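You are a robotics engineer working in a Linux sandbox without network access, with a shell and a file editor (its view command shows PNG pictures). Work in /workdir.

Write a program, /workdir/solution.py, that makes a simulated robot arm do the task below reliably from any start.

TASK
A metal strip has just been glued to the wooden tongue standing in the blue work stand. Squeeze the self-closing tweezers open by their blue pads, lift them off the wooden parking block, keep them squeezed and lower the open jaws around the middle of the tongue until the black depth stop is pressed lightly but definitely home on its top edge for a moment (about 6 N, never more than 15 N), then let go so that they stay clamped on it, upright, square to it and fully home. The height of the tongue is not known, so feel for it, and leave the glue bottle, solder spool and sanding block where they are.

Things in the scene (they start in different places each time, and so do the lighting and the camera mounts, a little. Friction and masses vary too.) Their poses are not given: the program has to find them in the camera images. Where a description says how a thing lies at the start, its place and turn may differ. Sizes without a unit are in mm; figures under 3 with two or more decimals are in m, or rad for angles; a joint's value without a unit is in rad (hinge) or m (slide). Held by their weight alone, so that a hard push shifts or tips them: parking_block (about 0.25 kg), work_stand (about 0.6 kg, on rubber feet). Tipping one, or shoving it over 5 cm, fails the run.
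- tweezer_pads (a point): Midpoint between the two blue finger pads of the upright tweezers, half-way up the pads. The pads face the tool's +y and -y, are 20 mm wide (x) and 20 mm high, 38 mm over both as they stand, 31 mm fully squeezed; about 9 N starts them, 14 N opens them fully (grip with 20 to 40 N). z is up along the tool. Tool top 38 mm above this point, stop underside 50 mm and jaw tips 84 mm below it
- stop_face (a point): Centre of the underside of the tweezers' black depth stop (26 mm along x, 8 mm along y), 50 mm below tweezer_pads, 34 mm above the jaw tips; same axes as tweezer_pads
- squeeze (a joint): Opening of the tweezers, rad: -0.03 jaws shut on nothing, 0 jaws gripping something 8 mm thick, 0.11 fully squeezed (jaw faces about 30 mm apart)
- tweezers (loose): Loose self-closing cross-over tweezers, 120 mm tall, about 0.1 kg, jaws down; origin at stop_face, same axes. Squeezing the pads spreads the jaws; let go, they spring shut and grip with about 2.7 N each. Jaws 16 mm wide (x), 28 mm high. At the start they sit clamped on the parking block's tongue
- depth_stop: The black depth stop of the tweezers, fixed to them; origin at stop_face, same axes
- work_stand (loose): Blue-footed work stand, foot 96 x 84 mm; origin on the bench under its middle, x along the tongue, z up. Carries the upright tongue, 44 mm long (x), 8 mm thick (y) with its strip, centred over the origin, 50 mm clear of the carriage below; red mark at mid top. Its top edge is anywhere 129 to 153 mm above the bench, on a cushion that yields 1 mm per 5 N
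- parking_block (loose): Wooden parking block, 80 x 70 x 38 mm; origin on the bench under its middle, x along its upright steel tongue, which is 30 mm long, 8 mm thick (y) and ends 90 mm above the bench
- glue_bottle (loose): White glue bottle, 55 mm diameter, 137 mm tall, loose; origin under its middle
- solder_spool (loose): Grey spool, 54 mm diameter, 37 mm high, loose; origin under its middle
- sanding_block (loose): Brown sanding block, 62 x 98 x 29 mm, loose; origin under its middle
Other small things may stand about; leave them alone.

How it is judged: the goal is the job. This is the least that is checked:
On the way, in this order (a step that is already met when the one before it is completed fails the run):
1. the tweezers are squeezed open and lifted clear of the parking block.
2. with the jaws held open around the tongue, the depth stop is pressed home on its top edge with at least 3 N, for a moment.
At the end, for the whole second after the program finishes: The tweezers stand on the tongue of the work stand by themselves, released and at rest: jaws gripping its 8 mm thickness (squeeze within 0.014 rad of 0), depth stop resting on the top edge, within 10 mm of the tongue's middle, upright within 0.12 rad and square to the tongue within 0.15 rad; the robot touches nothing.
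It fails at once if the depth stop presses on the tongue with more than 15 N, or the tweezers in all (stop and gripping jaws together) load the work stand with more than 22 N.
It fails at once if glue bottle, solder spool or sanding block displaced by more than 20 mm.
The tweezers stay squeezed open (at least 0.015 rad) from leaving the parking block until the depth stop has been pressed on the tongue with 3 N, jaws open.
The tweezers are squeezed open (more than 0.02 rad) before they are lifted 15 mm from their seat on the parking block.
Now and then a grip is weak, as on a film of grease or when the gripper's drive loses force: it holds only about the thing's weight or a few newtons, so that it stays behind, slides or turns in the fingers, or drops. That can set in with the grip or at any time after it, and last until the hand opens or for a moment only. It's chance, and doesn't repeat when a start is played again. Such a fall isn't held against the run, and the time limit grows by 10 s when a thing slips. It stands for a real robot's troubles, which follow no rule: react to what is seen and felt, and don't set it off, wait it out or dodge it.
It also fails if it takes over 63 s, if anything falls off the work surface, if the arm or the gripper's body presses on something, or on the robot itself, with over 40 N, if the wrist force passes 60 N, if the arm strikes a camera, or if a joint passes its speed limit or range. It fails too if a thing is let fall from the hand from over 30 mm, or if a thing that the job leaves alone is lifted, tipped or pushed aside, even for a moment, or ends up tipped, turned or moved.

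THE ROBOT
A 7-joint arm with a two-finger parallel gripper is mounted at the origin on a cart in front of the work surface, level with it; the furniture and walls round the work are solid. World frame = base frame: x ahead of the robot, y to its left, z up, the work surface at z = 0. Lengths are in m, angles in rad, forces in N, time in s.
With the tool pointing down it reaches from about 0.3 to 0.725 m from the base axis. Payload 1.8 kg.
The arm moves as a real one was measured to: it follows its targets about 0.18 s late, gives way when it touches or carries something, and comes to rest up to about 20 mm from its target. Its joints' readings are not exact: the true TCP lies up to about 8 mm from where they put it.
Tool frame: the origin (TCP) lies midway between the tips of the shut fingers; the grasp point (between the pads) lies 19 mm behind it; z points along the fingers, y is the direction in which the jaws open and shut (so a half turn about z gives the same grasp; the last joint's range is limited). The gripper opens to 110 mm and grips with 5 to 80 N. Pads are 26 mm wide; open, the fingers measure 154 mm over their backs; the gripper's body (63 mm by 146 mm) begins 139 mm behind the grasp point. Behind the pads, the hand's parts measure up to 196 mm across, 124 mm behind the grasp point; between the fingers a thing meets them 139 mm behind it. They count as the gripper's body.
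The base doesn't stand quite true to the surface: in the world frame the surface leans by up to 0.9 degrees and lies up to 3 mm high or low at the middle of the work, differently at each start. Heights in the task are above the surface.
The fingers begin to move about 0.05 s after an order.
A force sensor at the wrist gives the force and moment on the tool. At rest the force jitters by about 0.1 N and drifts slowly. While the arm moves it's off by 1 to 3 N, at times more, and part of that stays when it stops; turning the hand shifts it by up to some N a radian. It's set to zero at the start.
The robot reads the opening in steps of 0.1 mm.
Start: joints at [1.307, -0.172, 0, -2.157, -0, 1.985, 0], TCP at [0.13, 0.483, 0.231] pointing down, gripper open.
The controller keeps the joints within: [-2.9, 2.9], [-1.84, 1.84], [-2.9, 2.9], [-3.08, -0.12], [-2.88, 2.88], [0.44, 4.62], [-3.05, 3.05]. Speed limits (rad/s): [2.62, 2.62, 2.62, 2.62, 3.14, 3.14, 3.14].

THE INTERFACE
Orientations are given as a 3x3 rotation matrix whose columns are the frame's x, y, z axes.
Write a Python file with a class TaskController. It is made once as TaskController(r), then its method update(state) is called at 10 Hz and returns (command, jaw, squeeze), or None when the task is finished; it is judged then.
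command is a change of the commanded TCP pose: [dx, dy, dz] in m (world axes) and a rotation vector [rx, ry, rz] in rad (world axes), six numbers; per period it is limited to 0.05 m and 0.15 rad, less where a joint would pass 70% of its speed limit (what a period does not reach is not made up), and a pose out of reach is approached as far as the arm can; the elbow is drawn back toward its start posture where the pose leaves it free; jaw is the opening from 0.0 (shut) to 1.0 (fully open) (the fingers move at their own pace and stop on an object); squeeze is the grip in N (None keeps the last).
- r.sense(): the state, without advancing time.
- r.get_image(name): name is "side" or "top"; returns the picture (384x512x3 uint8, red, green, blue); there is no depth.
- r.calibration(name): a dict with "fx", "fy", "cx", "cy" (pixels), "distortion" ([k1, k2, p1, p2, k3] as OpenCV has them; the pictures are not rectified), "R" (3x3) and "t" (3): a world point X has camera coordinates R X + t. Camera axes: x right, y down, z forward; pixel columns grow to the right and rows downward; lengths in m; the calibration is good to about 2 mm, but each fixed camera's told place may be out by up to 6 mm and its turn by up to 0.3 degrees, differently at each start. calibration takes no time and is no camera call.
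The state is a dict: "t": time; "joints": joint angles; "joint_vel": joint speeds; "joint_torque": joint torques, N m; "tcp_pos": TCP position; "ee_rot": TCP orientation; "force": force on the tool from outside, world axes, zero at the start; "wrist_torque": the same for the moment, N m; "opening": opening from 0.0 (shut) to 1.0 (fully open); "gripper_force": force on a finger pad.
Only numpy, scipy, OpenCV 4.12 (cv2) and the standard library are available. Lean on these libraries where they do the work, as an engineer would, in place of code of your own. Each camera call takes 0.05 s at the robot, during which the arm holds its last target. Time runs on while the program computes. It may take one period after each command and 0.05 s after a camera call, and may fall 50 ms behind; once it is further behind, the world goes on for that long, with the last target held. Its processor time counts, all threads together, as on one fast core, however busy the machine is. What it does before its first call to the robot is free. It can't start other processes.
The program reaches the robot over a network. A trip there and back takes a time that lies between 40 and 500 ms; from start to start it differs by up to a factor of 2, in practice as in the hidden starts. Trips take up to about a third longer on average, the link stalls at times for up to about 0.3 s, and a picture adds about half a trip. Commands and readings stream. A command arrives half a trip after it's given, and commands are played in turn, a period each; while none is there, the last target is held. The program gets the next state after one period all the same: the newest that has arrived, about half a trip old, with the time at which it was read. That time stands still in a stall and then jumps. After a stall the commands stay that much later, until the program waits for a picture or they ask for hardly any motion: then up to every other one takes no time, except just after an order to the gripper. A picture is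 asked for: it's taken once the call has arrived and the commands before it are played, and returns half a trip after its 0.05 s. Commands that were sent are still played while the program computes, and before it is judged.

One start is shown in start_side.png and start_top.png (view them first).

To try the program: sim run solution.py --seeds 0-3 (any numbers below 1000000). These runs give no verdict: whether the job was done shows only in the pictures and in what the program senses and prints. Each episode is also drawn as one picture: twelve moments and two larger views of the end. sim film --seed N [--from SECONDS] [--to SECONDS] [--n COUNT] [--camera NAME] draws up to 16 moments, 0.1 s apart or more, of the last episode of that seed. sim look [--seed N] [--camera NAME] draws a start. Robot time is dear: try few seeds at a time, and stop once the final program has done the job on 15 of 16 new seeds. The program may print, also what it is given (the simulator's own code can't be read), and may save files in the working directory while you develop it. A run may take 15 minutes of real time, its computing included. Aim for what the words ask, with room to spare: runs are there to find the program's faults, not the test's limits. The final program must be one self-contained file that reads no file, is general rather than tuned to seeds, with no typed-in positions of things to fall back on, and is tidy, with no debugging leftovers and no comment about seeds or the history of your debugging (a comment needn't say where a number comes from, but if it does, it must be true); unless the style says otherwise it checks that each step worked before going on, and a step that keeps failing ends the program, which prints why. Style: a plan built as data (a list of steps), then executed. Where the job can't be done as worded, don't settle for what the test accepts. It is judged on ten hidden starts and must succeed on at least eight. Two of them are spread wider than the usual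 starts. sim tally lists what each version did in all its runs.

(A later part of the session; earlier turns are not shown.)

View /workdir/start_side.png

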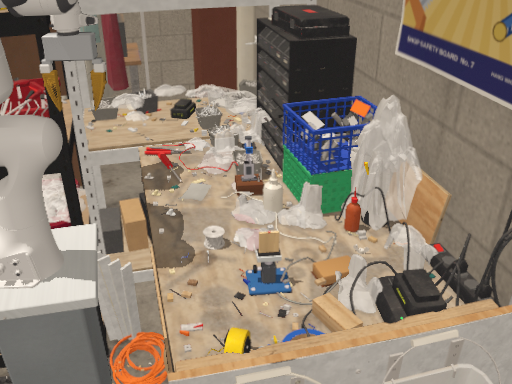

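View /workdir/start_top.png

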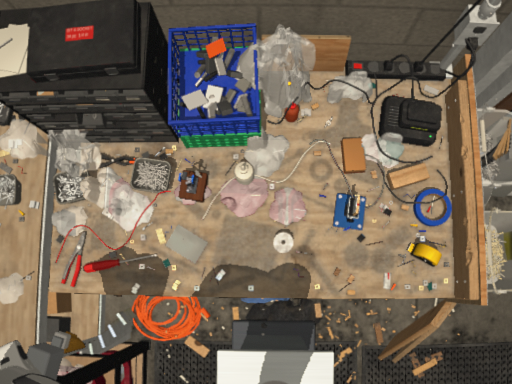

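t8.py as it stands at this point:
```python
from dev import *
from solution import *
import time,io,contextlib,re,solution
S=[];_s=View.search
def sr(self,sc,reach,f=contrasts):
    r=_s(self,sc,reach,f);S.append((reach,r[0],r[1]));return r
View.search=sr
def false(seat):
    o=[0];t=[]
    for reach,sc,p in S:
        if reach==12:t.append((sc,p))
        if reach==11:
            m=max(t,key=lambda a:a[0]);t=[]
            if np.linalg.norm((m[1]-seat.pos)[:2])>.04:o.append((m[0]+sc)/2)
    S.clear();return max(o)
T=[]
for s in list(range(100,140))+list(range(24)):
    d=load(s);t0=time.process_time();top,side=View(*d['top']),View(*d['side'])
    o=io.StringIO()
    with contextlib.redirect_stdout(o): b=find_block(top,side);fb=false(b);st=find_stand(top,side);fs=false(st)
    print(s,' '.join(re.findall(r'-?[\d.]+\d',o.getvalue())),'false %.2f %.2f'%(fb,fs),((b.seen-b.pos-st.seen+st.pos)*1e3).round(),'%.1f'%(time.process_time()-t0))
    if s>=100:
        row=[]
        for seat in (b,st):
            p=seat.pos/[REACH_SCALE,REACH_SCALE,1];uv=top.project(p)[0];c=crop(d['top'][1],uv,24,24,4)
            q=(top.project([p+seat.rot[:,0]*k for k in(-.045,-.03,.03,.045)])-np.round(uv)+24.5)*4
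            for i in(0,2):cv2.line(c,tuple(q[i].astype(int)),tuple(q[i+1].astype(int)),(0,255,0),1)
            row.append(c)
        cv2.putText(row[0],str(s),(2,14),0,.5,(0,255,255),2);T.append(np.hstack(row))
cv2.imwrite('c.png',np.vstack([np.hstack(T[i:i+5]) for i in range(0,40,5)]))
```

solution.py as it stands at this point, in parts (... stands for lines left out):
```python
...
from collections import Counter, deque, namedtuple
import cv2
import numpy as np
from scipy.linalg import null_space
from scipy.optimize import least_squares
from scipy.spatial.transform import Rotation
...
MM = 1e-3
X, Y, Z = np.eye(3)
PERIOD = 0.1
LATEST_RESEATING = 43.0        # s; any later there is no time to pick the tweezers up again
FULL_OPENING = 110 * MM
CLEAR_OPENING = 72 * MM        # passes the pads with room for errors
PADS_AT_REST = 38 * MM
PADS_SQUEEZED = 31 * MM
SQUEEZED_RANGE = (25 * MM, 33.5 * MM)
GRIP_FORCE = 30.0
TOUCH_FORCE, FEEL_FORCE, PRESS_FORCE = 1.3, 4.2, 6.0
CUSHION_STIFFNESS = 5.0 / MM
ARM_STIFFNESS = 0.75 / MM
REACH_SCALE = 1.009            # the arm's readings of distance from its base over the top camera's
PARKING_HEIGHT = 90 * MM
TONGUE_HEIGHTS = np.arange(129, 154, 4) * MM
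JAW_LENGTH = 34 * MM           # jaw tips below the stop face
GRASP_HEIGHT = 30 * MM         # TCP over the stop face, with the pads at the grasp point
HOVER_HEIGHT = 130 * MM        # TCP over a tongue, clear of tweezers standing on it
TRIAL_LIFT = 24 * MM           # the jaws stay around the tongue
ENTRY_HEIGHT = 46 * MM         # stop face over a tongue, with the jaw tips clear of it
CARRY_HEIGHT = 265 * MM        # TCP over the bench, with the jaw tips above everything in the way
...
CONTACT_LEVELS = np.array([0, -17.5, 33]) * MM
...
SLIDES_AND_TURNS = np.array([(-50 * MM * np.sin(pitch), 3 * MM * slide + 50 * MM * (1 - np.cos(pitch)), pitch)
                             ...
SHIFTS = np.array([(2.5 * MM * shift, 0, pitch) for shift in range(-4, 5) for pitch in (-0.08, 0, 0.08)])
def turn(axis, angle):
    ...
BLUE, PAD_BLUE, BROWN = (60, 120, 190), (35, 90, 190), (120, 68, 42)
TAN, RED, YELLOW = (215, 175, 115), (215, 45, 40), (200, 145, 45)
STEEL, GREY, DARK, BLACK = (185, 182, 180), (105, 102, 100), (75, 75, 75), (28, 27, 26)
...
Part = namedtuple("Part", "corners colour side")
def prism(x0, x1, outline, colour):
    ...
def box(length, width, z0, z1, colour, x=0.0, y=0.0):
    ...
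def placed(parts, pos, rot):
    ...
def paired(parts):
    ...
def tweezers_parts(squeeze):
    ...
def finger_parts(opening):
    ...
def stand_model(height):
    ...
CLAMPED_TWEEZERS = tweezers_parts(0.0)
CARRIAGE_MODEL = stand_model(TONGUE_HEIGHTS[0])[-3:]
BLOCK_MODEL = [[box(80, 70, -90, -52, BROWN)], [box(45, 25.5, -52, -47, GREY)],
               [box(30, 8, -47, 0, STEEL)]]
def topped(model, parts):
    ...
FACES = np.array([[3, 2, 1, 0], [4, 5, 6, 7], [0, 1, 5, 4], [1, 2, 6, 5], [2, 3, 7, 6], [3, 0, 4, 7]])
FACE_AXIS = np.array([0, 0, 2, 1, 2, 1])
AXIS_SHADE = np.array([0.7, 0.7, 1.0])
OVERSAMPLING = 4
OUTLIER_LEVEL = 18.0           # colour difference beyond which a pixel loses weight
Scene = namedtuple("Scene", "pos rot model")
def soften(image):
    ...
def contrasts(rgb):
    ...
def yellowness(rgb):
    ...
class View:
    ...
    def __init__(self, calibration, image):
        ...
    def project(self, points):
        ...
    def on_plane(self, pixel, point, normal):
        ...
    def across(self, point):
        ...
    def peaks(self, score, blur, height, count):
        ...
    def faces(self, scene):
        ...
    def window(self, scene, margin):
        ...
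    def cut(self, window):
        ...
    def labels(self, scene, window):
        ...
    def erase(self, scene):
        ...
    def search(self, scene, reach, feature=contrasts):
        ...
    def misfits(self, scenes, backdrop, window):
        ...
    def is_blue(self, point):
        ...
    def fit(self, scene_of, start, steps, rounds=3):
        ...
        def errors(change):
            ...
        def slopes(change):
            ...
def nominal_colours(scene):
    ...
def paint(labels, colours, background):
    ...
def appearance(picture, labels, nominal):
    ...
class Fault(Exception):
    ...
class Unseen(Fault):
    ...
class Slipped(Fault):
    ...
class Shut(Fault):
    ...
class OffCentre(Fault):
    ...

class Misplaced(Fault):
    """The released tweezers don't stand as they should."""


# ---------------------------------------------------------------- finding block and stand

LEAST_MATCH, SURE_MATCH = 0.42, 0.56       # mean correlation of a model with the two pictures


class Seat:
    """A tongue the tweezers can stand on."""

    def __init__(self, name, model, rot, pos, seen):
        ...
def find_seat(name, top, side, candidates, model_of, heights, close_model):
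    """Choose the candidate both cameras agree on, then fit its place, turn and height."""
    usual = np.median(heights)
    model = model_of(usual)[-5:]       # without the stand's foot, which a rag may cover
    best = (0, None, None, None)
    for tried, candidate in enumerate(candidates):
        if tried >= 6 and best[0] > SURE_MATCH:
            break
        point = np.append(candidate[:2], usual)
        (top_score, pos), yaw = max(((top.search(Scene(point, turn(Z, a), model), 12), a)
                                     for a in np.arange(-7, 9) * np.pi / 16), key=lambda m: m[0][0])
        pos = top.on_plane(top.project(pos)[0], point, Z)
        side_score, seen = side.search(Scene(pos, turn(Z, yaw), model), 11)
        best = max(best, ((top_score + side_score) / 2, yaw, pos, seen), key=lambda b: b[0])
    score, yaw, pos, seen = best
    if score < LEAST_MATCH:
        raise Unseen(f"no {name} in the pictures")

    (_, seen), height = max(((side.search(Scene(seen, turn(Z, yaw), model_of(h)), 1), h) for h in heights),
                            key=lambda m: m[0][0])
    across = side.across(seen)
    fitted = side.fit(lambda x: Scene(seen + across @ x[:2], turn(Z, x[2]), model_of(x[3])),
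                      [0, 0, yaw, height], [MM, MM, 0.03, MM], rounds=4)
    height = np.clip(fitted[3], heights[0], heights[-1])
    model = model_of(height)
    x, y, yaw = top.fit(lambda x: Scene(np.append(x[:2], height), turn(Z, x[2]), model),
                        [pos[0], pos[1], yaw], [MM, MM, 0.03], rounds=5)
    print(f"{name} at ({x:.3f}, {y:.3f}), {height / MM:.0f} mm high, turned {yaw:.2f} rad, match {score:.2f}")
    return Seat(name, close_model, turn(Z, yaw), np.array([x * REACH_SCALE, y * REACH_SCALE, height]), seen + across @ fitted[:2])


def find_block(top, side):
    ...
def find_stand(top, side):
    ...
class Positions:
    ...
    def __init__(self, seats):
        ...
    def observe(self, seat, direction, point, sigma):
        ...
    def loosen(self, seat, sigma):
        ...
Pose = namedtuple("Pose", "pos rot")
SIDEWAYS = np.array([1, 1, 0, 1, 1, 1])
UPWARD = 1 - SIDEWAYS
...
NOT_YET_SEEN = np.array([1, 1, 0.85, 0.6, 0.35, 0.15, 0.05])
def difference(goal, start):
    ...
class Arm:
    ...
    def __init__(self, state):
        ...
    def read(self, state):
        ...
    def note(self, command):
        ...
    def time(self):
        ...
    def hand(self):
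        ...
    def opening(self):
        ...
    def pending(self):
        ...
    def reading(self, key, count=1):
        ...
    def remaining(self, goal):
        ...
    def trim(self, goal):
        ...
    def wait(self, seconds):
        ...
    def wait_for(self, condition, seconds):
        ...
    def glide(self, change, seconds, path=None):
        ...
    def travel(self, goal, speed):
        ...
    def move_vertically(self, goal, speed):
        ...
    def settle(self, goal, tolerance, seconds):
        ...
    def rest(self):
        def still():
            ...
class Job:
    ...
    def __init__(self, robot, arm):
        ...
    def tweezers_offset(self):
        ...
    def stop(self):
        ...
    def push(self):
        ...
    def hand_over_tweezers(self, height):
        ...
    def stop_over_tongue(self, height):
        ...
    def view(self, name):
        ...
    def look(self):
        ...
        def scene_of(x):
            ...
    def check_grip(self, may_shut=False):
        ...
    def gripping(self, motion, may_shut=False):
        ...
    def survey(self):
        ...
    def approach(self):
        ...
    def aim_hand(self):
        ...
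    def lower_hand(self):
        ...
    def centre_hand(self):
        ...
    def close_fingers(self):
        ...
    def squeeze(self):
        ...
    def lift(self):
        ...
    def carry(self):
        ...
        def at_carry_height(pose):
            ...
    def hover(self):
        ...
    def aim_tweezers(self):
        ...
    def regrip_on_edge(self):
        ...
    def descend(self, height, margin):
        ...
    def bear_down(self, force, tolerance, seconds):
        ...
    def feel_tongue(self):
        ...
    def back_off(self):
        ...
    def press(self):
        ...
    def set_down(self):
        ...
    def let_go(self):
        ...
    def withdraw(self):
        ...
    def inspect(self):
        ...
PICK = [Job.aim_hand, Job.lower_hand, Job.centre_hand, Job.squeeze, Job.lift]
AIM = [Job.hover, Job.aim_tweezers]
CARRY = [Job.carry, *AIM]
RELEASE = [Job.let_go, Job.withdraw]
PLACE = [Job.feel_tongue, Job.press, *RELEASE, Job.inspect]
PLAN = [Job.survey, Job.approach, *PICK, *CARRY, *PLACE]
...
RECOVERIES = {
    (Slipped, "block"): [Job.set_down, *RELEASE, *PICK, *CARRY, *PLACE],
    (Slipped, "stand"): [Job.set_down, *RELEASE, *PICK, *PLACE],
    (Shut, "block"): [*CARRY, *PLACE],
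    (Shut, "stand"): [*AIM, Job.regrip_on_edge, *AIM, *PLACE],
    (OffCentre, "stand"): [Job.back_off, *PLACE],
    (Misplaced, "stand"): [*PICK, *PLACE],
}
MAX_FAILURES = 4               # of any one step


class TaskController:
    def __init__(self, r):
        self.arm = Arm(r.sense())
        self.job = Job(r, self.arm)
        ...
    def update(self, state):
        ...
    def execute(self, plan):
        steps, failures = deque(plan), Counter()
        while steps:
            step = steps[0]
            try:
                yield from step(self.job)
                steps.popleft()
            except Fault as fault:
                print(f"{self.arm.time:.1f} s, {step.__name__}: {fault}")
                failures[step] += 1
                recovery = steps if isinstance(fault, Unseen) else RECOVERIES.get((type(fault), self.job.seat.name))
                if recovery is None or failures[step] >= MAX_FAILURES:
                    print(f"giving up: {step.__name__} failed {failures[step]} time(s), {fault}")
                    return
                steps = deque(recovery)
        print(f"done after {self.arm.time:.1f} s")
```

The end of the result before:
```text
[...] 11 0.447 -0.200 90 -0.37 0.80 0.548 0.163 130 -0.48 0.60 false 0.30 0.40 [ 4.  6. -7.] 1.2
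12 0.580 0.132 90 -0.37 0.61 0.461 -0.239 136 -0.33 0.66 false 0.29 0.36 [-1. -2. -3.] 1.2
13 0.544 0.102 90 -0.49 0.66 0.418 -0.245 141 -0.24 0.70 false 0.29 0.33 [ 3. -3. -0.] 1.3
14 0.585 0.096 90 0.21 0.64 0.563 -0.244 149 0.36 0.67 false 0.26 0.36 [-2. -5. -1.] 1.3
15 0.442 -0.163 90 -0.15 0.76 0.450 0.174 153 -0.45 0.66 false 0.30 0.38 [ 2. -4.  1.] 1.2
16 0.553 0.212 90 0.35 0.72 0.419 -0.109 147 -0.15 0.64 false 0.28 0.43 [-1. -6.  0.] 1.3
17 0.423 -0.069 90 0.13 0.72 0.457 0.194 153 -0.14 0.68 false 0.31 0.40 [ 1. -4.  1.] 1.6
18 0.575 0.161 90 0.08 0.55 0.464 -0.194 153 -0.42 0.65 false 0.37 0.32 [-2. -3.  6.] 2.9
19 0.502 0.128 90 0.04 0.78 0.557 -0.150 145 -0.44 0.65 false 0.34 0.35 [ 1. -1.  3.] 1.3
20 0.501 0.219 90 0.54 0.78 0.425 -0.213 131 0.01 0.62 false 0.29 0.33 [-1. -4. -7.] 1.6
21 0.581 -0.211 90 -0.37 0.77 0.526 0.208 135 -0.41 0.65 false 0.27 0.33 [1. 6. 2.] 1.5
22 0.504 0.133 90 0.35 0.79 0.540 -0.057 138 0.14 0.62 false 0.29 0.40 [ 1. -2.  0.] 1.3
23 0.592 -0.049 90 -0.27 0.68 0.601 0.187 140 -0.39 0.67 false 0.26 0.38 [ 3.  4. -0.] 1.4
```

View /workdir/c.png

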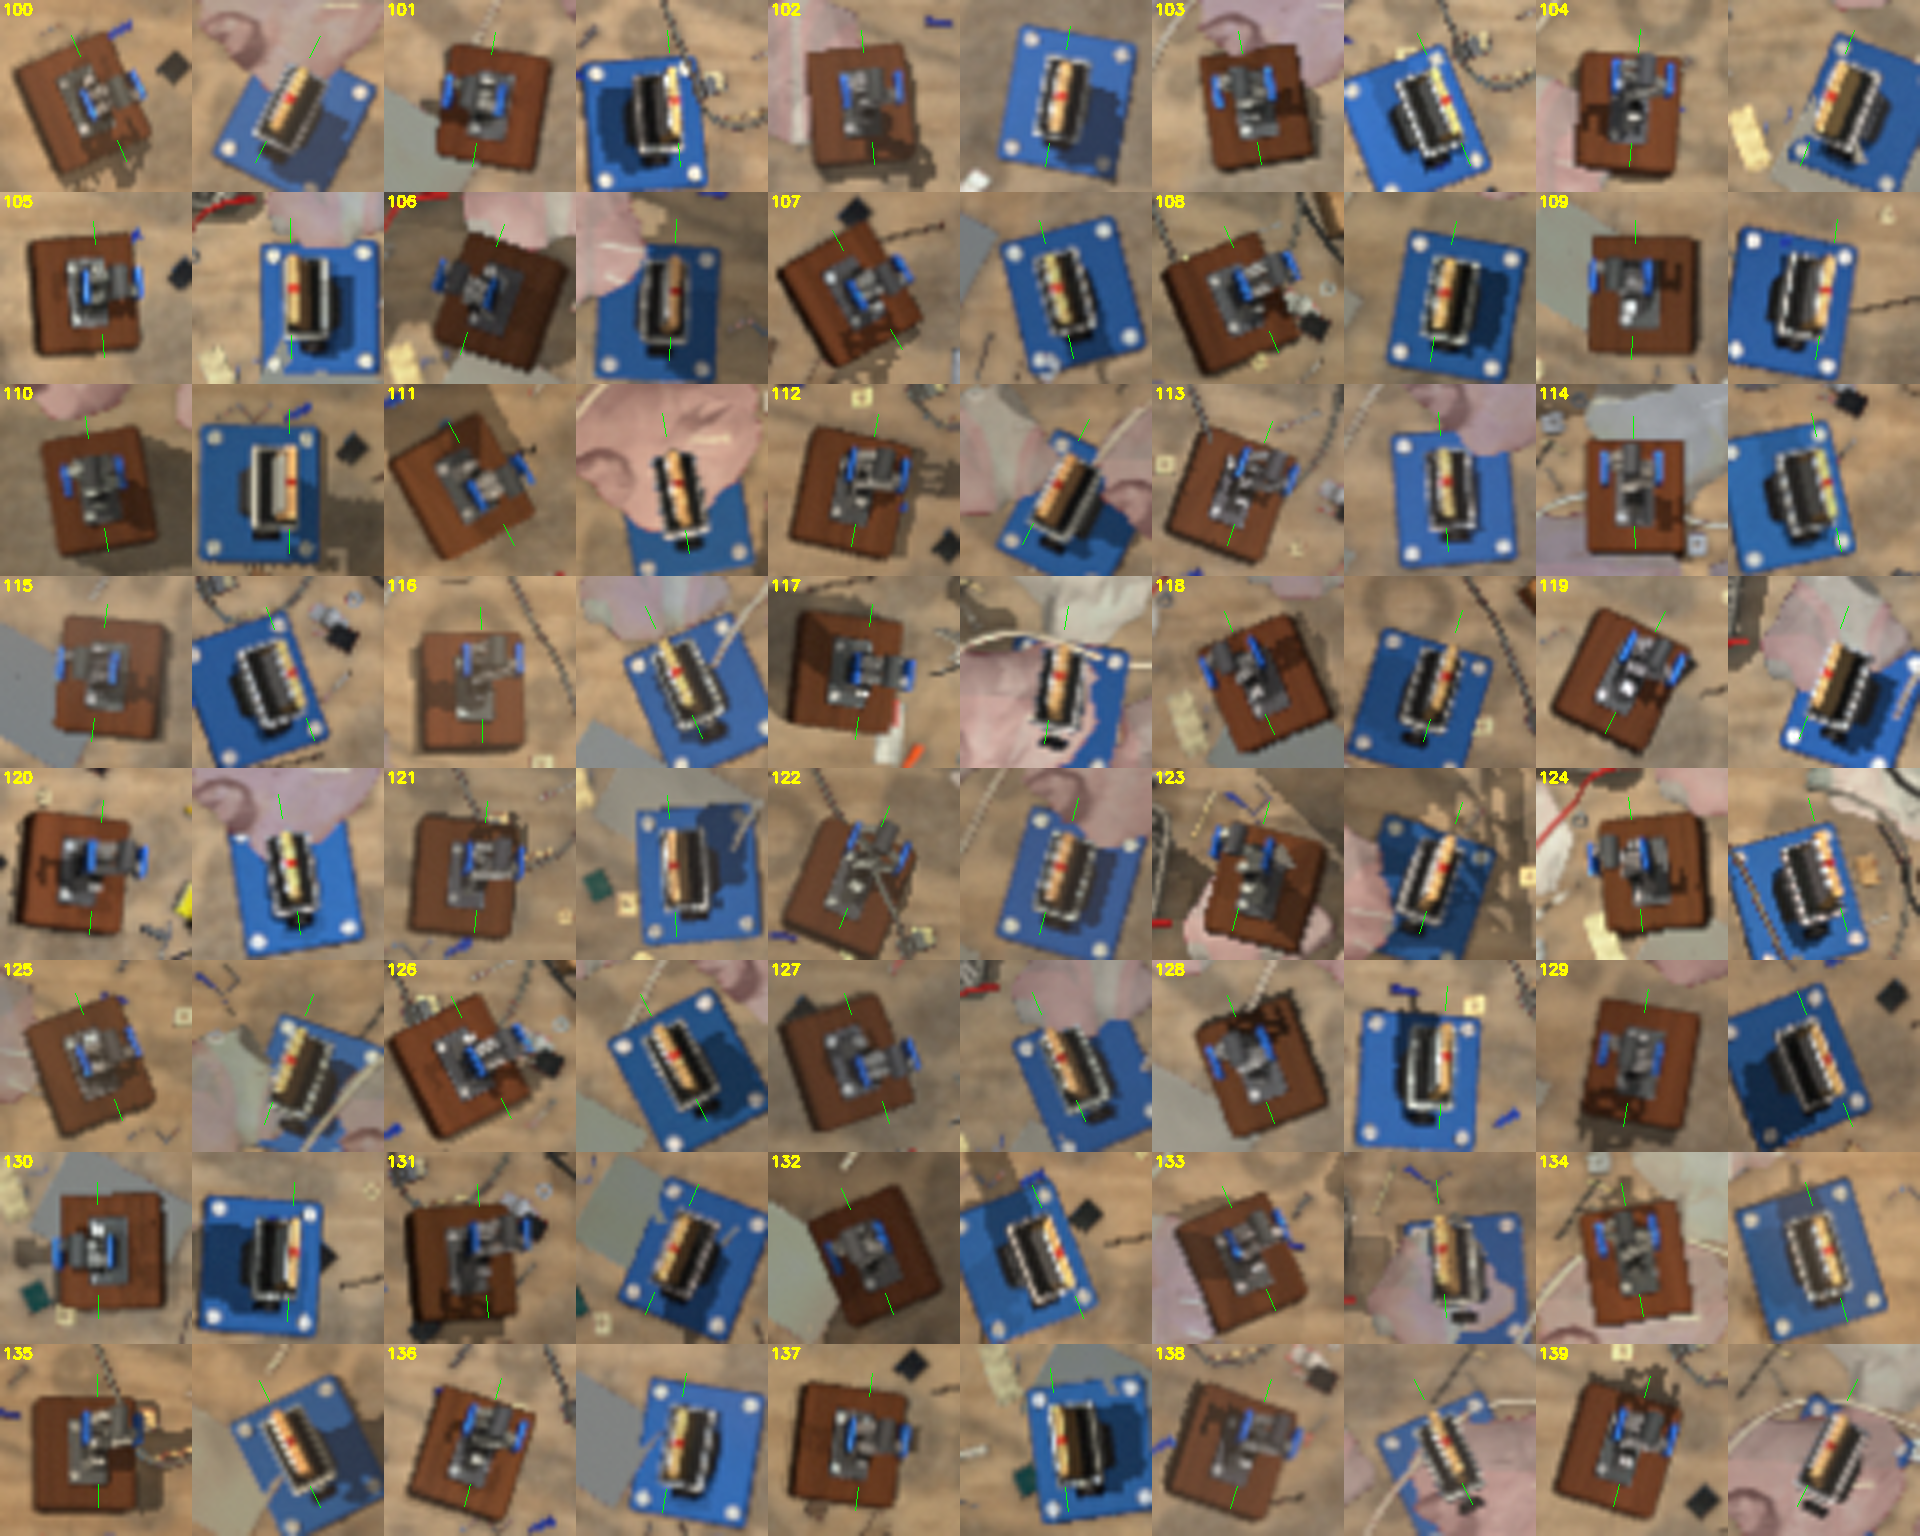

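```bash
cd /workdir; python3 - <<'E'
s=open('solution.py').read()
def rep(a,b):
    global s
    assert s.count(a)==1,(a,s.count(a)); s=s.replace(a,b)
rep('''    model = model_of(usual)[-5:]       # without the stand's foot, which a rag may cover
''','''    whole = model_of(usual)
    upper = whole[-5:]         # leaves out the stand's foot, which a rag may cover
''')
rep("turn(Z, a), model), 12), a)","turn(Z, a), upper), 12), a)")
rep('''        side_score, seen = side.search(Scene(pos, turn(Z, yaw), model), 11)
''','''        top_score = max(top_score, top.search(Scene(pos, turn(Z, yaw), whole), 1)[0])
        side_score, seen = side.search(Scene(pos, turn(Z, yaw), upper), 11)
''')
rep("0.42, 0.56 ","0.45, 0.6 ")
rep("MAX_FAILURES = 4               # of any one step","MAX_FAILURES = {Unseen: 3, Slipped: 3, Shut: 3, OffCentre: 4, Misplaced: 2}")
a=s.index("                print(f\"{self.arm.time:.1f} s, {step");b=s.index("                steps = deque(recovery)")
s=s[:a]+'''                kind = type(fault)
                failures[kind] += 1
                recovery = steps if kind is Unseen else RECOVERIES.get((kind, self.job.seat.name))
                if recovery is None or failures[kind] >= MAX_FAILURES[kind]:
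                    print(f"{self.arm.time:.1f} s, giving up at {step.__name__}: {fault}")
                    return
                print(f"{self.arm.time:.1f} s, recovering from {step.__name__}: {fault}")
'''+s[b:]
open('solution.py','w').write(s)
E
sed -i "s/if reach==12:t.append((sc,p))/if reach in(12,1):t.append((sc,p))/" t8.py; OMP_NUM_THREADS=1 python3 t8.py | awk '{print $1,$6,$11,$13,$14,$11-$14,$NF}' | sort -k6 -n | head -8; awk 'length>120{print FILENAME": "FNR}' solution.py; sed -n '1,70p;285,1000p' solution.py
```

```text
138 0.81 0.56 0.37 0.49 0.07 3.6
11 0.80 0.60 0.30 0.41 0.19 3.6
119 0.77 0.73 0.34 0.54 0.19 1.3
127 0.80 0.73 0.29 0.53 0.2 1.3
125 0.80 0.64 0.30 0.39 0.25 1.4
22 0.79 0.65 0.29 0.40 0.25 1.6
111 0.82 0.64 0.27 0.38 0.26 1.5
123 0.64 0.65 0.27 0.39 0.26 1.4
solution.py: 371
"""Take the self-closing tweezers off their parking block and clamp them on the work stand.

Block and stand are found by fitting solid models to both cameras' pictures.  Close to them
the side camera compares hand and thing in one picture, which cancels calibration errors
across its line of sight; touch supplies what lies along it.  The job is the list PLAN at the
end of this file; RECOVERIES holds the lists that take its place when a step's check fails.

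Frames of things, and of the hand, have z up, x along the tongue and y across it.  The origin
of block and stand is the middle of the tongue's top edge.
"""
from collections import Counter, deque, namedtuple

import cv2
import numpy as np
from scipy.linalg import null_space
from scipy.optimize import least_squares
from scipy.spatial.transform import Rotation

cv2.setNumThreads(1)

MM = 1e-3
X, Y, Z = np.eye(3)
PERIOD = 0.1
LATEST_RESEATING = 43.0        # s; any later there is no time to pick the tweezers up again

FULL_OPENING = 110 * MM
CLEAR_OPENING = 72 * MM        # passes the pads with room for errors
PADS_AT_REST = 38 * MM
PADS_SQUEEZED = 31 * MM
SQUEEZED_RANGE = (25 * MM, 33.5 * MM)
GRIP_FORCE = 30.0
TOUCH_FORCE, FEEL_FORCE, PRESS_FORCE = 1.3, 4.2, 6.0
CUSHION_STIFFNESS = 5.0 / MM
ARM_STIFFNESS = 0.75 / MM
REACH_SCALE = 1.009            # the arm's readings of distance from its base over the top camera's

PARKING_HEIGHT = 90 * MM
TONGUE_HEIGHTS = np.arange(129, 154, 4) * MM
JAW_LENGTH = 34 * MM           # jaw tips below the stop face
GRASP_HEIGHT = 30 * MM         # TCP over the stop face, with the pads at the grasp point
HOVER_HEIGHT = 130 * MM        # TCP over a tongue, clear of tweezers standing on it
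TRIAL_LIFT = 24 * MM           # the jaws stay around the tongue
ENTRY_HEIGHT = 46 * MM         # stop face over a tongue, with the jaw tips clear of it
CARRY_HEIGHT = 265 * MM        # TCP over the bench, with the jaw tips above everything in the way
# Height of the stop face over the tongue at first contact: the stop on the top edge, the stop
# gone past it until the jaw tips meet the carriage, or a jaw tip on the top edge.
CONTACT_LEVELS = np.array([0, -17.5, 33]) * MM
# Ways the tweezers may have moved since they were last seen: (x, z, pitch), turning about the pads.
SLIDES_AND_TURNS = np.array([(-50 * MM * np.sin(pitch), 3 * MM * slide + 50 * MM * (1 - np.cos(pitch)), pitch)
                             for slide in range(-8, 6) for pitch in 0.1 * np.arange(-4, 5)])
SHIFTS = np.array([(2.5 * MM * shift, 0, pitch) for shift in range(-4, 5) for pitch in (-0.08, 0, 0.08)])


def turn(axis, angle):
    return Rotation.from_rotvec(axis * angle).as_matrix()


# ---------------------------------------------------------------- solid models
# Sizes are in mm, adjusted to how the things appear in the pictures.

BLUE, PAD_BLUE, BROWN = (60, 120, 190), (35, 90, 190), (120, 68, 42)
TAN, RED, YELLOW = (215, 175, 115), (215, 45, 40), (200, 145, 45)
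STEEL, GREY, DARK, BLACK = (185, 182, 180), (105, 102, 100), (75, 75, 75), (28, 27, 26)

# A model is a list of layers from the bottom up, a layer a list of parts.  Within a layer,
# parts hide one another in the order of their `side`, their place across the tongue.
Part = namedtuple("Part", "corners colour side")


def prism(x0, x1, outline, colour):
    v, u = np.indices(labels.shape, sparse=True)
    bins = (v // OVERSAMPLING * columns + u // OVERSAMPLING) * count + labels
    share = np.bincount(bins.ravel(), minlength=rows * columns * count).astype(np.float32)
    share = soften(share.reshape(rows, columns, count) / OVERSAMPLING ** 2)
    outside = (share[..., 0] > 0.97).astype(np.float32)
    background = cv2.GaussianBlur(picture * outside[..., None], (0, 0), 1.2) + 1e-4 * picture.mean((0, 1))
    background /= cv2.GaussianBlur(outside, (0, 0), 1.2)[..., None] + 1e-4
    inside = outside == 0
    mix, seen = share[inside][:, 1:], (picture - share[..., :1] * background)[inside]
    weighted = mix
    for _ in range(2):
        colours = np.linalg.solve(weighted.T @ mix + 0.5 * np.eye(count - 1), weighted.T @ seen + 0.5 * nominal)
        weighted = mix / (1 + ((mix @ colours - seen) ** 2).mean(1, keepdims=True) / OUTLIER_LEVEL ** 2)
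    return colours, background


# ---------------------------------------------------------------- faults

class Fault(Exception):
    """A step's check failed.  Only the kinds listed in RECOVERIES are recovered from."""


class Unseen(Fault):
    """The pictures don't show what they should."""


class Slipped(Fault):
    """The grip is too weak, with the tweezers at a tongue that can take them."""


class Shut(Fault):
    """The fingers have given way and the jaws have shut in the air."""


class OffCentre(Fault):
    """The stop came down too far from the middle of the tongue."""


class Misplaced(Fault):
    """The released tweezers don't stand as they should."""


# ---------------------------------------------------------------- finding block and stand

LEAST_MATCH, SURE_MATCH = 0.45, 0.6       # mean correlation of a model with the two pictures


class Seat:
    """A tongue the tweezers can stand on."""

    def __init__(self, name, model, rot, pos, seen):
        self.name, self.model, self.rot = name, model, rot
        self.pos = pos         # in the arm's own readings
        self.seen = seen       # as the side camera has it


def find_seat(name, top, side, candidates, model_of, heights, close_model):
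    """Choose the candidate both cameras agree on, then fit its place, turn and height."""
    usual = np.median(heights)
    whole = model_of(usual)
    upper = whole[-5:]         # leaves out the stand's foot, which a rag may cover
    best = (0, None, None, None)
    for tried, candidate in enumerate(candidates):
        if tried >= 6 and best[0] > SURE_MATCH:
            break
        point = np.append(candidate[:2], usual)
        (top_score, pos), yaw = max(((top.search(Scene(point, turn(Z, a), upper), 12), a)
                                     for a in np.arange(-7, 9) * np.pi / 16), key=lambda m: m[0][0])
        pos = top.on_plane(top.project(pos)[0], point, Z)
        top_score = max(top_score, top.search(Scene(pos, turn(Z, yaw), whole), 1)[0])
        side_score, seen = side.search(Scene(pos, turn(Z, yaw), upper), 11)
        best = max(best, ((top_score + side_score) / 2, yaw, pos, seen), key=lambda b: b[0])
    score, yaw, pos, seen = best
    if score < LEAST_MATCH:
        raise Unseen(f"no {name} in the pictures")

    (_, seen), height = max(((side.search(Scene(seen, turn(Z, yaw), model_of(h)), 1), h) for h in heights),
                            key=lambda m: m[0][0])
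    across = side.across(seen)
    fitted = side.fit(lambda x: Scene(seen + across @ x[:2], turn(Z, x[2]), model_of(x[3])),
                      [0, 0, yaw, height], [MM, MM, 0.03, MM], rounds=4)
    height = np.clip(fitted[3], heights[0], heights[-1])
    model = model_of(height)
    x, y, yaw = top.fit(lambda x: Scene(np.append(x[:2], height), turn(Z, x[2]), model),
                        [pos[0], pos[1], yaw], [MM, MM, 0.03], rounds=5)
    print(f"{name} at ({x:.3f}, {y:.3f}), {height / MM:.0f} mm high, turned {yaw:.2f} rad, match {score:.2f}")
    return Seat(name, close_model, turn(Z, yaw), np.array([x * REACH_SCALE, y * REACH_SCALE, height]), seen + across @ fitted[:2])


def find_block(top, side):
    red, green, blue = np.moveaxis(top.image / (top.image.sum(2, keepdims=True) + 30), 2, 0)
    brown = np.clip(red - green - 0.08, 0, 0.1) * (red < 2.5 * green) * (green > blue)
    parked = topped(BLOCK_MODEL, CLAMPED_TWEEZERS)
    return find_seat("block", top, side, top.peaks(brown, 8, 38 * MM, 20),
                     lambda _: parked, [PARKING_HEIGHT], BLOCK_MODEL)


def find_stand(top, side):
    """The foot may lie under a rag, so red marks are candidates as well as blue patches."""
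    red, green, blue = np.moveaxis(top.image / (top.image.sum(2, keepdims=True) + 30), 2, 0)
    foot = np.clip(blue - red - 0.03, 0, 0.1) * (green > red)
    red_spot = cv2.morphologyEx(top.image[..., 0] - top.image[..., 1], cv2.MORPH_TOPHAT, np.ones((5, 5)))
    light = top.image.max(2)
    dark_nearby = cv2.dilate(np.maximum(cv2.blur(light, (41, 41)) - cv2.blur(light, (3, 3)), 0), np.ones((9, 9)))
    mark = red_spot * dark_nearby * (light > cv2.blur(light, (9, 9)))
    candidates = top.peaks(foot, 11, 9 * MM, 2) + top.peaks(mark, 0.7, np.median(TONGUE_HEIGHTS), 25)
    return find_seat("stand", top, side, candidates, stand_model, TONGUE_HEIGHTS, CARRIAGE_MODEL)


class Positions:
    """Kalman filter over the two seats' positions, whose errors are largely shared."""

    def __init__(self, seats):
        shared, own = np.array([5, 5, 4]) * MM, np.array([3.5, 2, 5]) * MM
        self.seats = seats
        self.covariance = np.kron(np.ones((2, 2)), np.diag(shared ** 2)) + np.kron(np.eye(2), np.diag(own ** 2))

    def observe(self, seat, direction, point, sigma):
        """Along `direction`, the seat has been measured to lie at `point`."""
        row = np.concatenate([direction * (s is seat) for s in self.seats])
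        gain = self.covariance @ row / (row @ self.covariance @ row + sigma ** 2)
        changes = gain * (direction @ (point - seat.pos))
        self.covariance -= np.outer(gain, row @ self.covariance)
        for s, change in zip(self.seats, changes.reshape(2, 3)):
            s.pos = s.pos + change

    def loosen(self, seat, sigma):
        """Trust earlier measurements less: the seat may have been nudged, the arm has moved."""
        self.covariance += np.diag(np.repeat([sigma ** 2 * (s is seat) for s in self.seats], 3))


# ---------------------------------------------------------------- moving the arm

Pose = namedtuple("Pose", "pos rot")
SIDEWAYS = np.array([1, 1, 0, 1, 1, 1])
UPWARD = 1 - SIDEWAYS
# Share of each of the latest commands, newest first, that doesn't show in the readings yet.
NOT_YET_SEEN = np.array([1, 1, 0.85, 0.6, 0.35, 0.15, 0.05])


def difference(goal, start):
    return np.append(goal.pos - start.pos, Rotation.from_matrix(goal.rot @ start.rot.T).as_rotvec())


class Arm:
    """The arm's readings, and motions as generators of one command per period."""

    def __init__(self, state):
        self.states = deque([state], maxlen=4)
        self.sent = deque([np.zeros(6)] * len(NOT_YET_SEEN), maxlen=len(NOT_YET_SEEN))
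        self.fresh = True
        self.jaw = FULL_OPENING

    def read(self, state):
        self.fresh = state["t"] > self.time
        if self.fresh:
            self.states.append(state)

    def note(self, command):
        if self.fresh or command.any():
            self.sent.appendleft(command)

    @property
    def time(self):
        return self.states[-1]["t"]

    @property
    def hand(self):
        return Pose(np.asarray(self.states[-1]["tcp_pos"]), self.states[-1]["ee_rot"] @ np.diag([1, -1, -1]))

    @property
    def opening(self):
        return self.states[-1]["opening"] * FULL_OPENING

    @property
    def pending(self):
        return NOT_YET_SEEN @ np.array(self.sent)

    def reading(self, key, count=1):
        return np.mean([state[key] for state in list(self.states)[-count:]], axis=0)

    def remaining(self, goal):
        """What is left of the way to the goal once the commands under way have taken effect."""
        return difference(goal, self.hand) - self.pending

    def trim(self, goal):
        """A small command against the error left by joint friction."""
        limit = np.repeat([2 * MM, 0.01], 3)
        return np.clip(0.35 * self.remaining(goal), -limit, limit) * self.fresh

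    def wait(self, seconds):
        for _ in range(round(seconds / PERIOD)):
            yield np.zeros(6)

    def wait_for(self, condition, seconds):
        for command in self.wait(seconds):
            if condition():
                return True
            yield command
        return condition()

    def glide(self, change, seconds, path=None):
        """Move by `change`, starting and ending gently; `path` is a pose to stay above."""
        share = (1 - np.cos(np.linspace(0, np.pi, round(seconds / PERIOD) + 1))) / 2
        rest = self.reading("force")
        for part in np.diff(share):
            if np.linalg.norm(self.reading("force") - rest) > 15:
                raise Fault("the hand ran into something")
            yield change * part + (self.trim(path) * SIDEWAYS if path else 0)

    def travel(self, goal, speed):
        change = self.remaining(goal)
        seconds = 0.6 + max(np.linalg.norm(change[:3]) / speed, np.linalg.norm(change[3:]) / 0.9)
        yield from self.glide(change, seconds)

    def move_vertically(self, goal, speed):
        change = self.remaining(goal) * UPWARD
        yield from self.glide(change, 0.5 + abs(change[2]) / speed, goal)

    def settle(self, goal, tolerance, seconds):
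        """Trim until within `tolerance` (x, y, z in the goal's frame), then come to rest."""
        for _ in range(round(seconds / PERIOD)):
            error = self.remaining(goal)
            if np.all(np.abs(error[:3] @ goal.rot) < tolerance) and np.abs(error[3:]).max() < 0.025:
                break
            yield self.trim(goal)
        yield from self.rest()
        if np.linalg.norm(goal.pos - self.hand.pos) > 15 * MM:
            raise Fault("the hand doesn't reach its goal")

    def rest(self):
        def still():
            moved = self.states[-1]["tcp_pos"] - self.states[-2]["tcp_pos"]
            return self.fresh and np.linalg.norm(moved) < 0.3 * MM and np.linalg.norm(self.pending[:3]) < 0.3 * MM

        yield from self.wait_for(still, 1.5)


# ---------------------------------------------------------------- the steps

class Job:
    """The steps of the plan.  Each is a generator of commands and raises a Fault if it fails."""

    def __init__(self, robot, arm):
        self.robot, self.arm = robot, arm
        self.block = self.stand = self.positions = None
        self.seat = None           # the seat the hand is working at
        self.backdrop = None       # the side view from before the hand came into it
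        self.holding = False
        self.handled = False       # the tweezers have been gripped at least once
        # Stop face's x and z and the tweezers' pitch: in the hand if held, otherwise on the seat.
        self.tweezers = np.zeros(3)
        self.free_force = 0.0      # vertical force reading with the tweezers hanging free
        self.touch_height = 0.0    # TCP height at which they last met the tongue
        self.touchdowns = 0
        self.slid = False          # the fingers have slid down the pads

    # -- where things are

    @property
    def tweezers_offset(self):
        return np.array([self.tweezers[0], 0, self.tweezers[1]])
< truncated lines 342-387 >
... 2))
        centre = hand_seen - Z * 35 * MM if self.holding else seat.seen + Z * 30 * MM
        window = view.window(Scene(centre, seat.rot, [[box(90, 30, -55, 55, GREY)]]), 0)
        for changes in (SLIDES_AND_TURNS, SHIFTS):
            guesses = x + np.pad(changes, ((0, 0), (0, len(x) - 3)))
            x = guesses[view.misfits(map(scene_of, guesses), self.backdrop, window).argmin()]
        x = view.fit(scene_of, x, [MM, MM, 0.03] + [MM] * (len(x) - 3), rounds=4)
        pads = np.array([[0, -1, 0], [0, 1, 0]]) * PADS_AT_REST / 2 + turn(Y, x[2]) @ Z * 50 * MM + [x[0], 0, x[1]]
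        if self.handled and not self.holding and not any(view.is_blue(seat.seen + seat.rot @ pad) for pad in pads):
            raise Unseen(f"the tweezers aren't on the {seat.name}")

        self.tweezers, seat.seen = x[:3], scene_of(x).pos
        measured = seat.seen - (hand_seen + across @ x[3:5] - hand.pos)
        self.positions.loosen(seat, 1 * MM)
        for direction in across.T:
            self.positions.observe(seat, direction, measured, 0.4 * MM)

    def check_grip(self, may_shut=False):
        """The opening tells whether the tweezers are still there and still squeezed."""
        offset = self.stop - self.seat.pos
        over_seat = np.linalg.norm(offset[:2]) < 20 * MM
        if self.arm.opening < SQUEEZED_RANGE[0]:
            self.holding, self.tweezers = False, np.zeros(3)
            raise Slipped("the tweezers have left the fingers") if over_seat else Fault("the tweezers have fallen")
        if self.arm.opening > SQUEEZED_RANGE[1] and over_seat and offset[2] < JAW_LENGTH - 8 * MM:
            raise Slipped("the fingers have given way and the jaws have shut on the tongue")
        if self.arm.opening > SQUEEZED_RANGE[1] and not may_shut:
            raise Shut("the fingers have given way and the jaws have shut")

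    def gripping(self, motion, may_shut=False):
        for command in motion:
            self.check_grip(may_shut)
            yield command

    # -- picking up

    def survey(self):
        top, side = self.view("top"), self.view("side")
        self.block, self.stand = find_block(top, side), find_stand(top, side)
        self.positions = Positions([self.block, self.stand])
        side.erase(Scene(self.block.seen, self.block.rot, [CLAMPED_TWEEZERS]))
        self.seat, self.backdrop = self.block, side
        yield from self.arm.wait(PERIOD)

    def approach(self):
        self.arm.jaw = CLEAR_OPENING
        goal = self.hand_over_tweezers(HOVER_HEIGHT + 10 * MM)
        yield from self.arm.travel(goal, 0.28)
        yield from self.arm.settle(goal, 8 * MM, 1.5)

    def aim_hand(self):
        self.look()
        yield from self.arm.wait(PERIOD)

    def lower_hand(self):
        goal = self.hand_over_tweezers(GRASP_HEIGHT)
        yield from self.arm.move_vertically(goal, 0.08)
        yield from self.arm.settle(goal, np.array([3, 2, 2.5]) * MM, 1.5)

    def centre_hand(self):
        """Close slowly; the opening at which a finger first meets a pad tells the offset."""
        arm = self.arm
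        yield from arm.wait(0.2)
        rest, before = arm.reading("wrist_torque", 3), arm.opening
        for command in arm.wait(4.5):
            moment = (arm.reading("wrist_torque") - rest) @ arm.hand.rot[:, 0]
            if abs(moment) > 0.08 or arm.opening < PADS_AT_REST:
                break
            before = arm.opening
            arm.jaw = max(arm.jaw - 1.4 * MM * arm.fresh, PADS_AT_REST - 1 * MM)
            yield command
        else:
            raise Fault("the fingers don't close")
        touch = min((before + arm.opening) / 2, arm.opening + 2 * MM)
        offset = np.sign(moment) * max(touch - PADS_AT_REST, 0) / 2
        print(f"pads felt {offset / MM:+.1f} mm from the middle of the hand")
        sideways = self.seat.rot[:, 1]
        pads = arm.hand.pos + arm.hand.rot @ (Y * offset + Z * 19 * MM)
        self.positions.observe(self.seat, sideways, pads, 0.5 * MM)
        if abs(offset) > 1.2 * MM:
            arm.jaw = touch + 3 * MM
            yield from arm.settle(self.hand_over_tweezers(GRASP_HEIGHT), np.array([4, 0.8, 4]) * MM, 1.5)

    def close_fingers(self):
        arm = self.arm
        while arm.jaw > SQUEEZED_RANGE[0]:
            arm.jaw -= 3 * MM
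            yield from arm.wait(PERIOD)
        arm.jaw = 0.0
        yield from arm.wait_for(lambda: arm.reading("gripper_force") > 0.8 * GRIP_FORCE, 1.2)

    def squeeze(self):
        yield from self.close_fingers()
        hand = self.arm.hand
        x, _, z = (self.seat.pos + self.seat.rot @ self.tweezers_offset - hand.pos) @ hand.rot
        self.tweezers = np.array([x, z, self.tweezers[2]])
        self.holding, self.handled, self.slid = True, True, False
        self.check_grip()

    def lift(self):
        """Lift a little and see that the tweezers came along."""
        grasped = self.tweezers[1]
        height = np.clip(TRIAL_LIFT - (self.stop - self.seat.pos)[2], 0, TRIAL_LIFT)
        yield from self.gripping(self.arm.glide(height * UPWARD, 0.9))
        yield from self.gripping(self.arm.rest())
        self.look()
        if self.tweezers[1] < grasped - 5 * MM:
            raise Slipped("the tweezers didn't come up with the hand")

    # -- carrying

    def carry(self):
        arm = self.arm

        def at_carry_height(pose):
            return Pose(np.append(pose.pos[:2], CARRY_HEIGHT), pose.rot)

        yield from self.gripping(arm.move_vertically(at_carry_height(arm.hand), 0.1), may_shut=True)
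        self.seat = self.stand
        yield from self.gripping(arm.travel(at_carry_height(self.stop_over_tongue(0)), 0.22), may_shut=True)
        yield from self.gripping(arm.wait(0.3), may_shut=True)

    def hover(self):
        goal = self.stop_over_tongue(ENTRY_HEIGHT + 10 * MM)
        yield from self.gripping(self.arm.move_vertically(goal, 0.07), may_shut=True)
        yield from self.gripping(self.arm.rest(), may_shut=True)

    def aim_tweezers(self):
        self.look()
        goal = self.stop_over_tongue(ENTRY_HEIGHT)
        yield from self.gripping(self.arm.move_vertically(goal, 0.04), may_shut=True)
        yield from self.gripping(self.arm.settle(goal, np.array([4, 1.5, 6]) * MM, 1.5), may_shut=True)

    def regrip_on_edge(self):
        """Stand the shut jaws on the tongue's edge, caged by the fingers, and grip afresh."""
        arm = self.arm
        for command in self.gripping(self.descend(JAW_LENGTH, 3 * MM), may_shut=True):
            if arm.opening < SQUEEZED_RANGE[1]:
                return
            yield command
        arm.jaw = PADS_AT_REST + 9 * MM
        yield from arm.wait_for(lambda: arm.opening > arm.jaw - 2 * MM, 1.0)
        yield from self.close_fingers()
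        self.check_grip()

    # -- putting on

    def descend(self, height, margin):
        """Go down until the tweezers meet something, slowly from `margin` over the expected height."""
        arm, goal = self.arm, self.stop_over_tongue(height)
        # Over a short way, trimming only fights the joints' hysteresis.
        trimmed = SIDEWAYS * (arm.hand.pos[2] - goal.pos[2] > TRIAL_LIFT)
        forces = deque([arm.reading("force", 2)[2]] * 10, maxlen=10)
        for _ in range(120):
            self.free_force = np.median(list(forces)[:7])
            if self.push > TOUCH_FORCE:
                self.touch_height = arm.hand.pos[2]
                return
            if arm.hand.pos[2] < goal.pos[2] - 25 * MM:
                break
            forces.append(arm.reading("force")[2])
            step = np.clip(0.3 * (-arm.remaining(goal)[2] - margin), 0.6 * MM, 1.6 * MM)
            yield (arm.trim(goal) * trimmed - step * UPWARD) * arm.fresh
        raise Fault("the tongue isn't where it was seen")

    def bear_down(self, force, tolerance, seconds):
        """Bring the push to `force` and keep it there for `seconds`.

        If the fingers slide down the pads, they stay shut and go on until they catch hold.
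        """
        arm, held = self.arm, 0.0
        for _ in range(80):
            slide = self.touch_height - arm.hand.pos[2] - self.push / CUSHION_STIFFNESS
            if slide > 2 * MM:
                self.tweezers, self.touch_height = self.tweezers + [0, slide, 0], self.touch_height - slide
                self.slid = True
            if self.tweezers[1] > 3 * MM:      # the fingertips are past the stop
                raise Slipped(f"the tweezers slide through the fingers at {self.push:.1f} N")
            held = held + PERIOD * arm.fresh if abs(self.push - force) < tolerance else 0.0
            if held >= seconds:
                return
            shortfall = (force - self.push) / ARM_STIFFNESS + arm.pending[2]
            step = np.clip(0.35 * shortfall, -2 * MM, 0.8 * MM)
            if self.slid and self.push < force - tolerance:
                step = 0.9 * MM
            yield -step * UPWARD * arm.fresh
        raise Slipped(f"the push doesn't settle at {force:.0f} N")

    def feel_tongue(self):
        """Touch down; with the height thus known, the side picture shows the offset across."""
        yield from self.gripping(self.descend(0, 1 * MM if self.touchdowns else 5 * MM))
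        self.touchdowns += 1
        gripped = self.tweezers[1]
        yield from self.gripping(self.bear_down(FEEL_FORCE, 1.0, 0.2))
        self.look()
        self.slid = self.slid and self.tweezers[1] > gripped + 2 * MM
        level = CONTACT_LEVELS[np.abs(self.stop[2] - self.seat.pos[2] - CONTACT_LEVELS).argmin()]
        self.positions.observe(self.seat, Z, self.stop - Z * level, 0.3 * MM)
        along, across, _ = (self.stop - self.seat.pos) @ self.seat.rot
        pitch = self.tweezers[2] + (self.seat.rot.T @ self.arm.hand.rot)[0, 2]
        report = f"{along / MM:+.1f} mm along and {across / MM:+.1f} mm across the tongue, pitch {pitch:+.2f} rad"
        leeway = 1.6 if self.slid or self.touchdowns > 2 else 1.0
        if level or np.any(np.abs([along, across, pitch]) > leeway * np.array([5 * MM, 2.5 * MM, 0.07])):
            raise OffCentre("touched down " + report)
        print("touched down", report)

    def back_off(self):
        """Rise until the stop is free (the jaws too, if it missed the edge) and shift over the middle."""
        arm = self.arm
        missed = abs(self.stop[2] - self.seat.pos[2]) > 8 * MM
        shift = difference(self.stop_over_tongue(0), arm.hand) * SIDEWAYS
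        for _ in range(25):
            self.check_grip()
            if arm.hand.pos[2] > self.touch_height + 0.3 * MM:
                break
            yield 2 * MM * UPWARD * arm.fresh
        if missed:
            rise = arm.remaining(self.stop_over_tongue(ENTRY_HEIGHT + 6 * MM)) * UPWARD
            yield from self.gripping(arm.glide(rise, 1.3))
        yield from self.gripping(arm.glide(1.15 * shift, 0.4))
        yield from self.gripping(arm.rest())

    def press(self):
        yield from self.gripping(self.bear_down(PRESS_FORCE + 0.3, 0.9, 0.6))
        print(f"pressed home with {self.push:.1f} N" + (", the fingers having slid" if self.slid else ""))

    def set_down(self):
        """Put the stop back on the tongue the jaws are still around."""
        if self.holding and self.arm.opening < SQUEEZED_RANGE[1] and self.stop[2] > self.seat.pos[2] + 2 * MM:
            goal, free = self.stop_over_tongue(0), self.arm.reading("force", 2)[2]
            for _ in range(40):
                if self.arm.remaining(goal)[2] > 0 or self.arm.reading("force")[2] - free > TOUCH_FORCE:
                    break
                yield -1.2 * MM * UPWARD * self.arm.fresh
            yield from self.arm.rest()

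    def let_go(self):
        arm = self.arm
        if self.holding:
            along, _, gap = (self.stop - self.seat.pos) @ self.seat.rot
            self.tweezers, self.holding = np.array([along, max(gap, 0), 0]), False
        arm.jaw = arm.opening
        while arm.jaw < PADS_AT_REST + 3 * MM:
            arm.jaw += 1.5 * MM
            yield 0.3 * MM * UPWARD     # the spreading pads would add to the push
        arm.jaw = CLEAR_OPENING
        if not (yield from arm.wait_for(lambda: arm.opening > CLEAR_OPENING - 10 * MM, 2.0)):
            raise Fault("the fingers don't open")

    def withdraw(self):
        yield from self.arm.move_vertically(self.hand_over_tweezers(HOVER_HEIGHT + 10 * MM), 0.12)
        yield from self.arm.rest()

    def inspect(self):
        self.look()
        along, gap, pitch = self.tweezers
        report = f"{along / MM:+.1f} mm from the middle, stop {gap / MM:+.1f} mm over the edge, pitch {pitch:+.2f} rad"
        if abs(along) > 8 * MM or abs(gap) > 2.5 * MM or abs(pitch) > 0.09:
            raise (Misplaced if self.arm.time < LATEST_RESEATING else Fault)("the tweezers stand " + report)
        print("the tweezers stand", report)
        yield from self.arm.wait(PERIOD)


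# ---------------------------------------------------------------- the plan

PICK = [Job.aim_hand, Job.lower_hand, Job.centre_hand, Job.squeeze, Job.lift]
AIM = [Job.hover, Job.aim_tweezers]
CARRY = [Job.carry, *AIM]
RELEASE = [Job.let_go, Job.withdraw]
PLACE = [Job.feel_tongue, Job.press, *RELEASE, Job.inspect]
PLAN = [Job.survey, Job.approach, *PICK, *CARRY, *PLACE]

# (fault, seat the hand is at) -> the rest of the job from there.  Unseen repeats its step.
RECOVERIES = {
    (Slipped, "block"): [Job.set_down, *RELEASE, *PICK, *CARRY, *PLACE],
    (Slipped, "stand"): [Job.set_down, *RELEASE, *PICK, *PLACE],
    (Shut, "block"): [*CARRY, *PLACE],
    (Shut, "stand"): [*AIM, Job.regrip_on_edge, *AIM, *PLACE],
    (OffCentre, "stand"): [Job.back_off, *PLACE],
    (Misplaced, "stand"): [*PICK, *PLACE],
}
MAX_FAILURES = {Unseen: 3, Slipped: 3, Shut: 3, OffCentre: 4, Misplaced: 2}


class TaskController:
    def __init__(self, r):
        self.arm = Arm(r.sense())
        self.job = Job(r, self.arm)
        self.commands = self.execute(PLAN)

    def update(self, state):
        self.arm.read(state)
        command = next(self.commands, None)
        if command is None:
            return None
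        self.arm.note(command)
        return command, self.arm.jaw / FULL_OPENING, GRIP_FORCE

    def execute(self, plan):
        steps, failures = deque(plan), Counter()
        while steps:
            step = steps[0]
            try:
                yield from step(self.job)
                steps.popleft()
            except Fault as fault:
                kind = type(fault)
                failures[kind] += 1
                recovery = steps if kind is Unseen else RECOVERIES.get((kind, self.job.seat.name))
                if recovery is None or failures[kind] >= MAX_FAILURES[kind]:
                    print(f"{self.arm.time:.1f} s, giving up at {step.__name__}: {fault}")
                    return
                print(f"{self.arm.time:.1f} s, recovering from {step.__name__}: {fault}")
                steps = deque(recovery)
        print(f"done after {self.arm.time:.1f} s")
```

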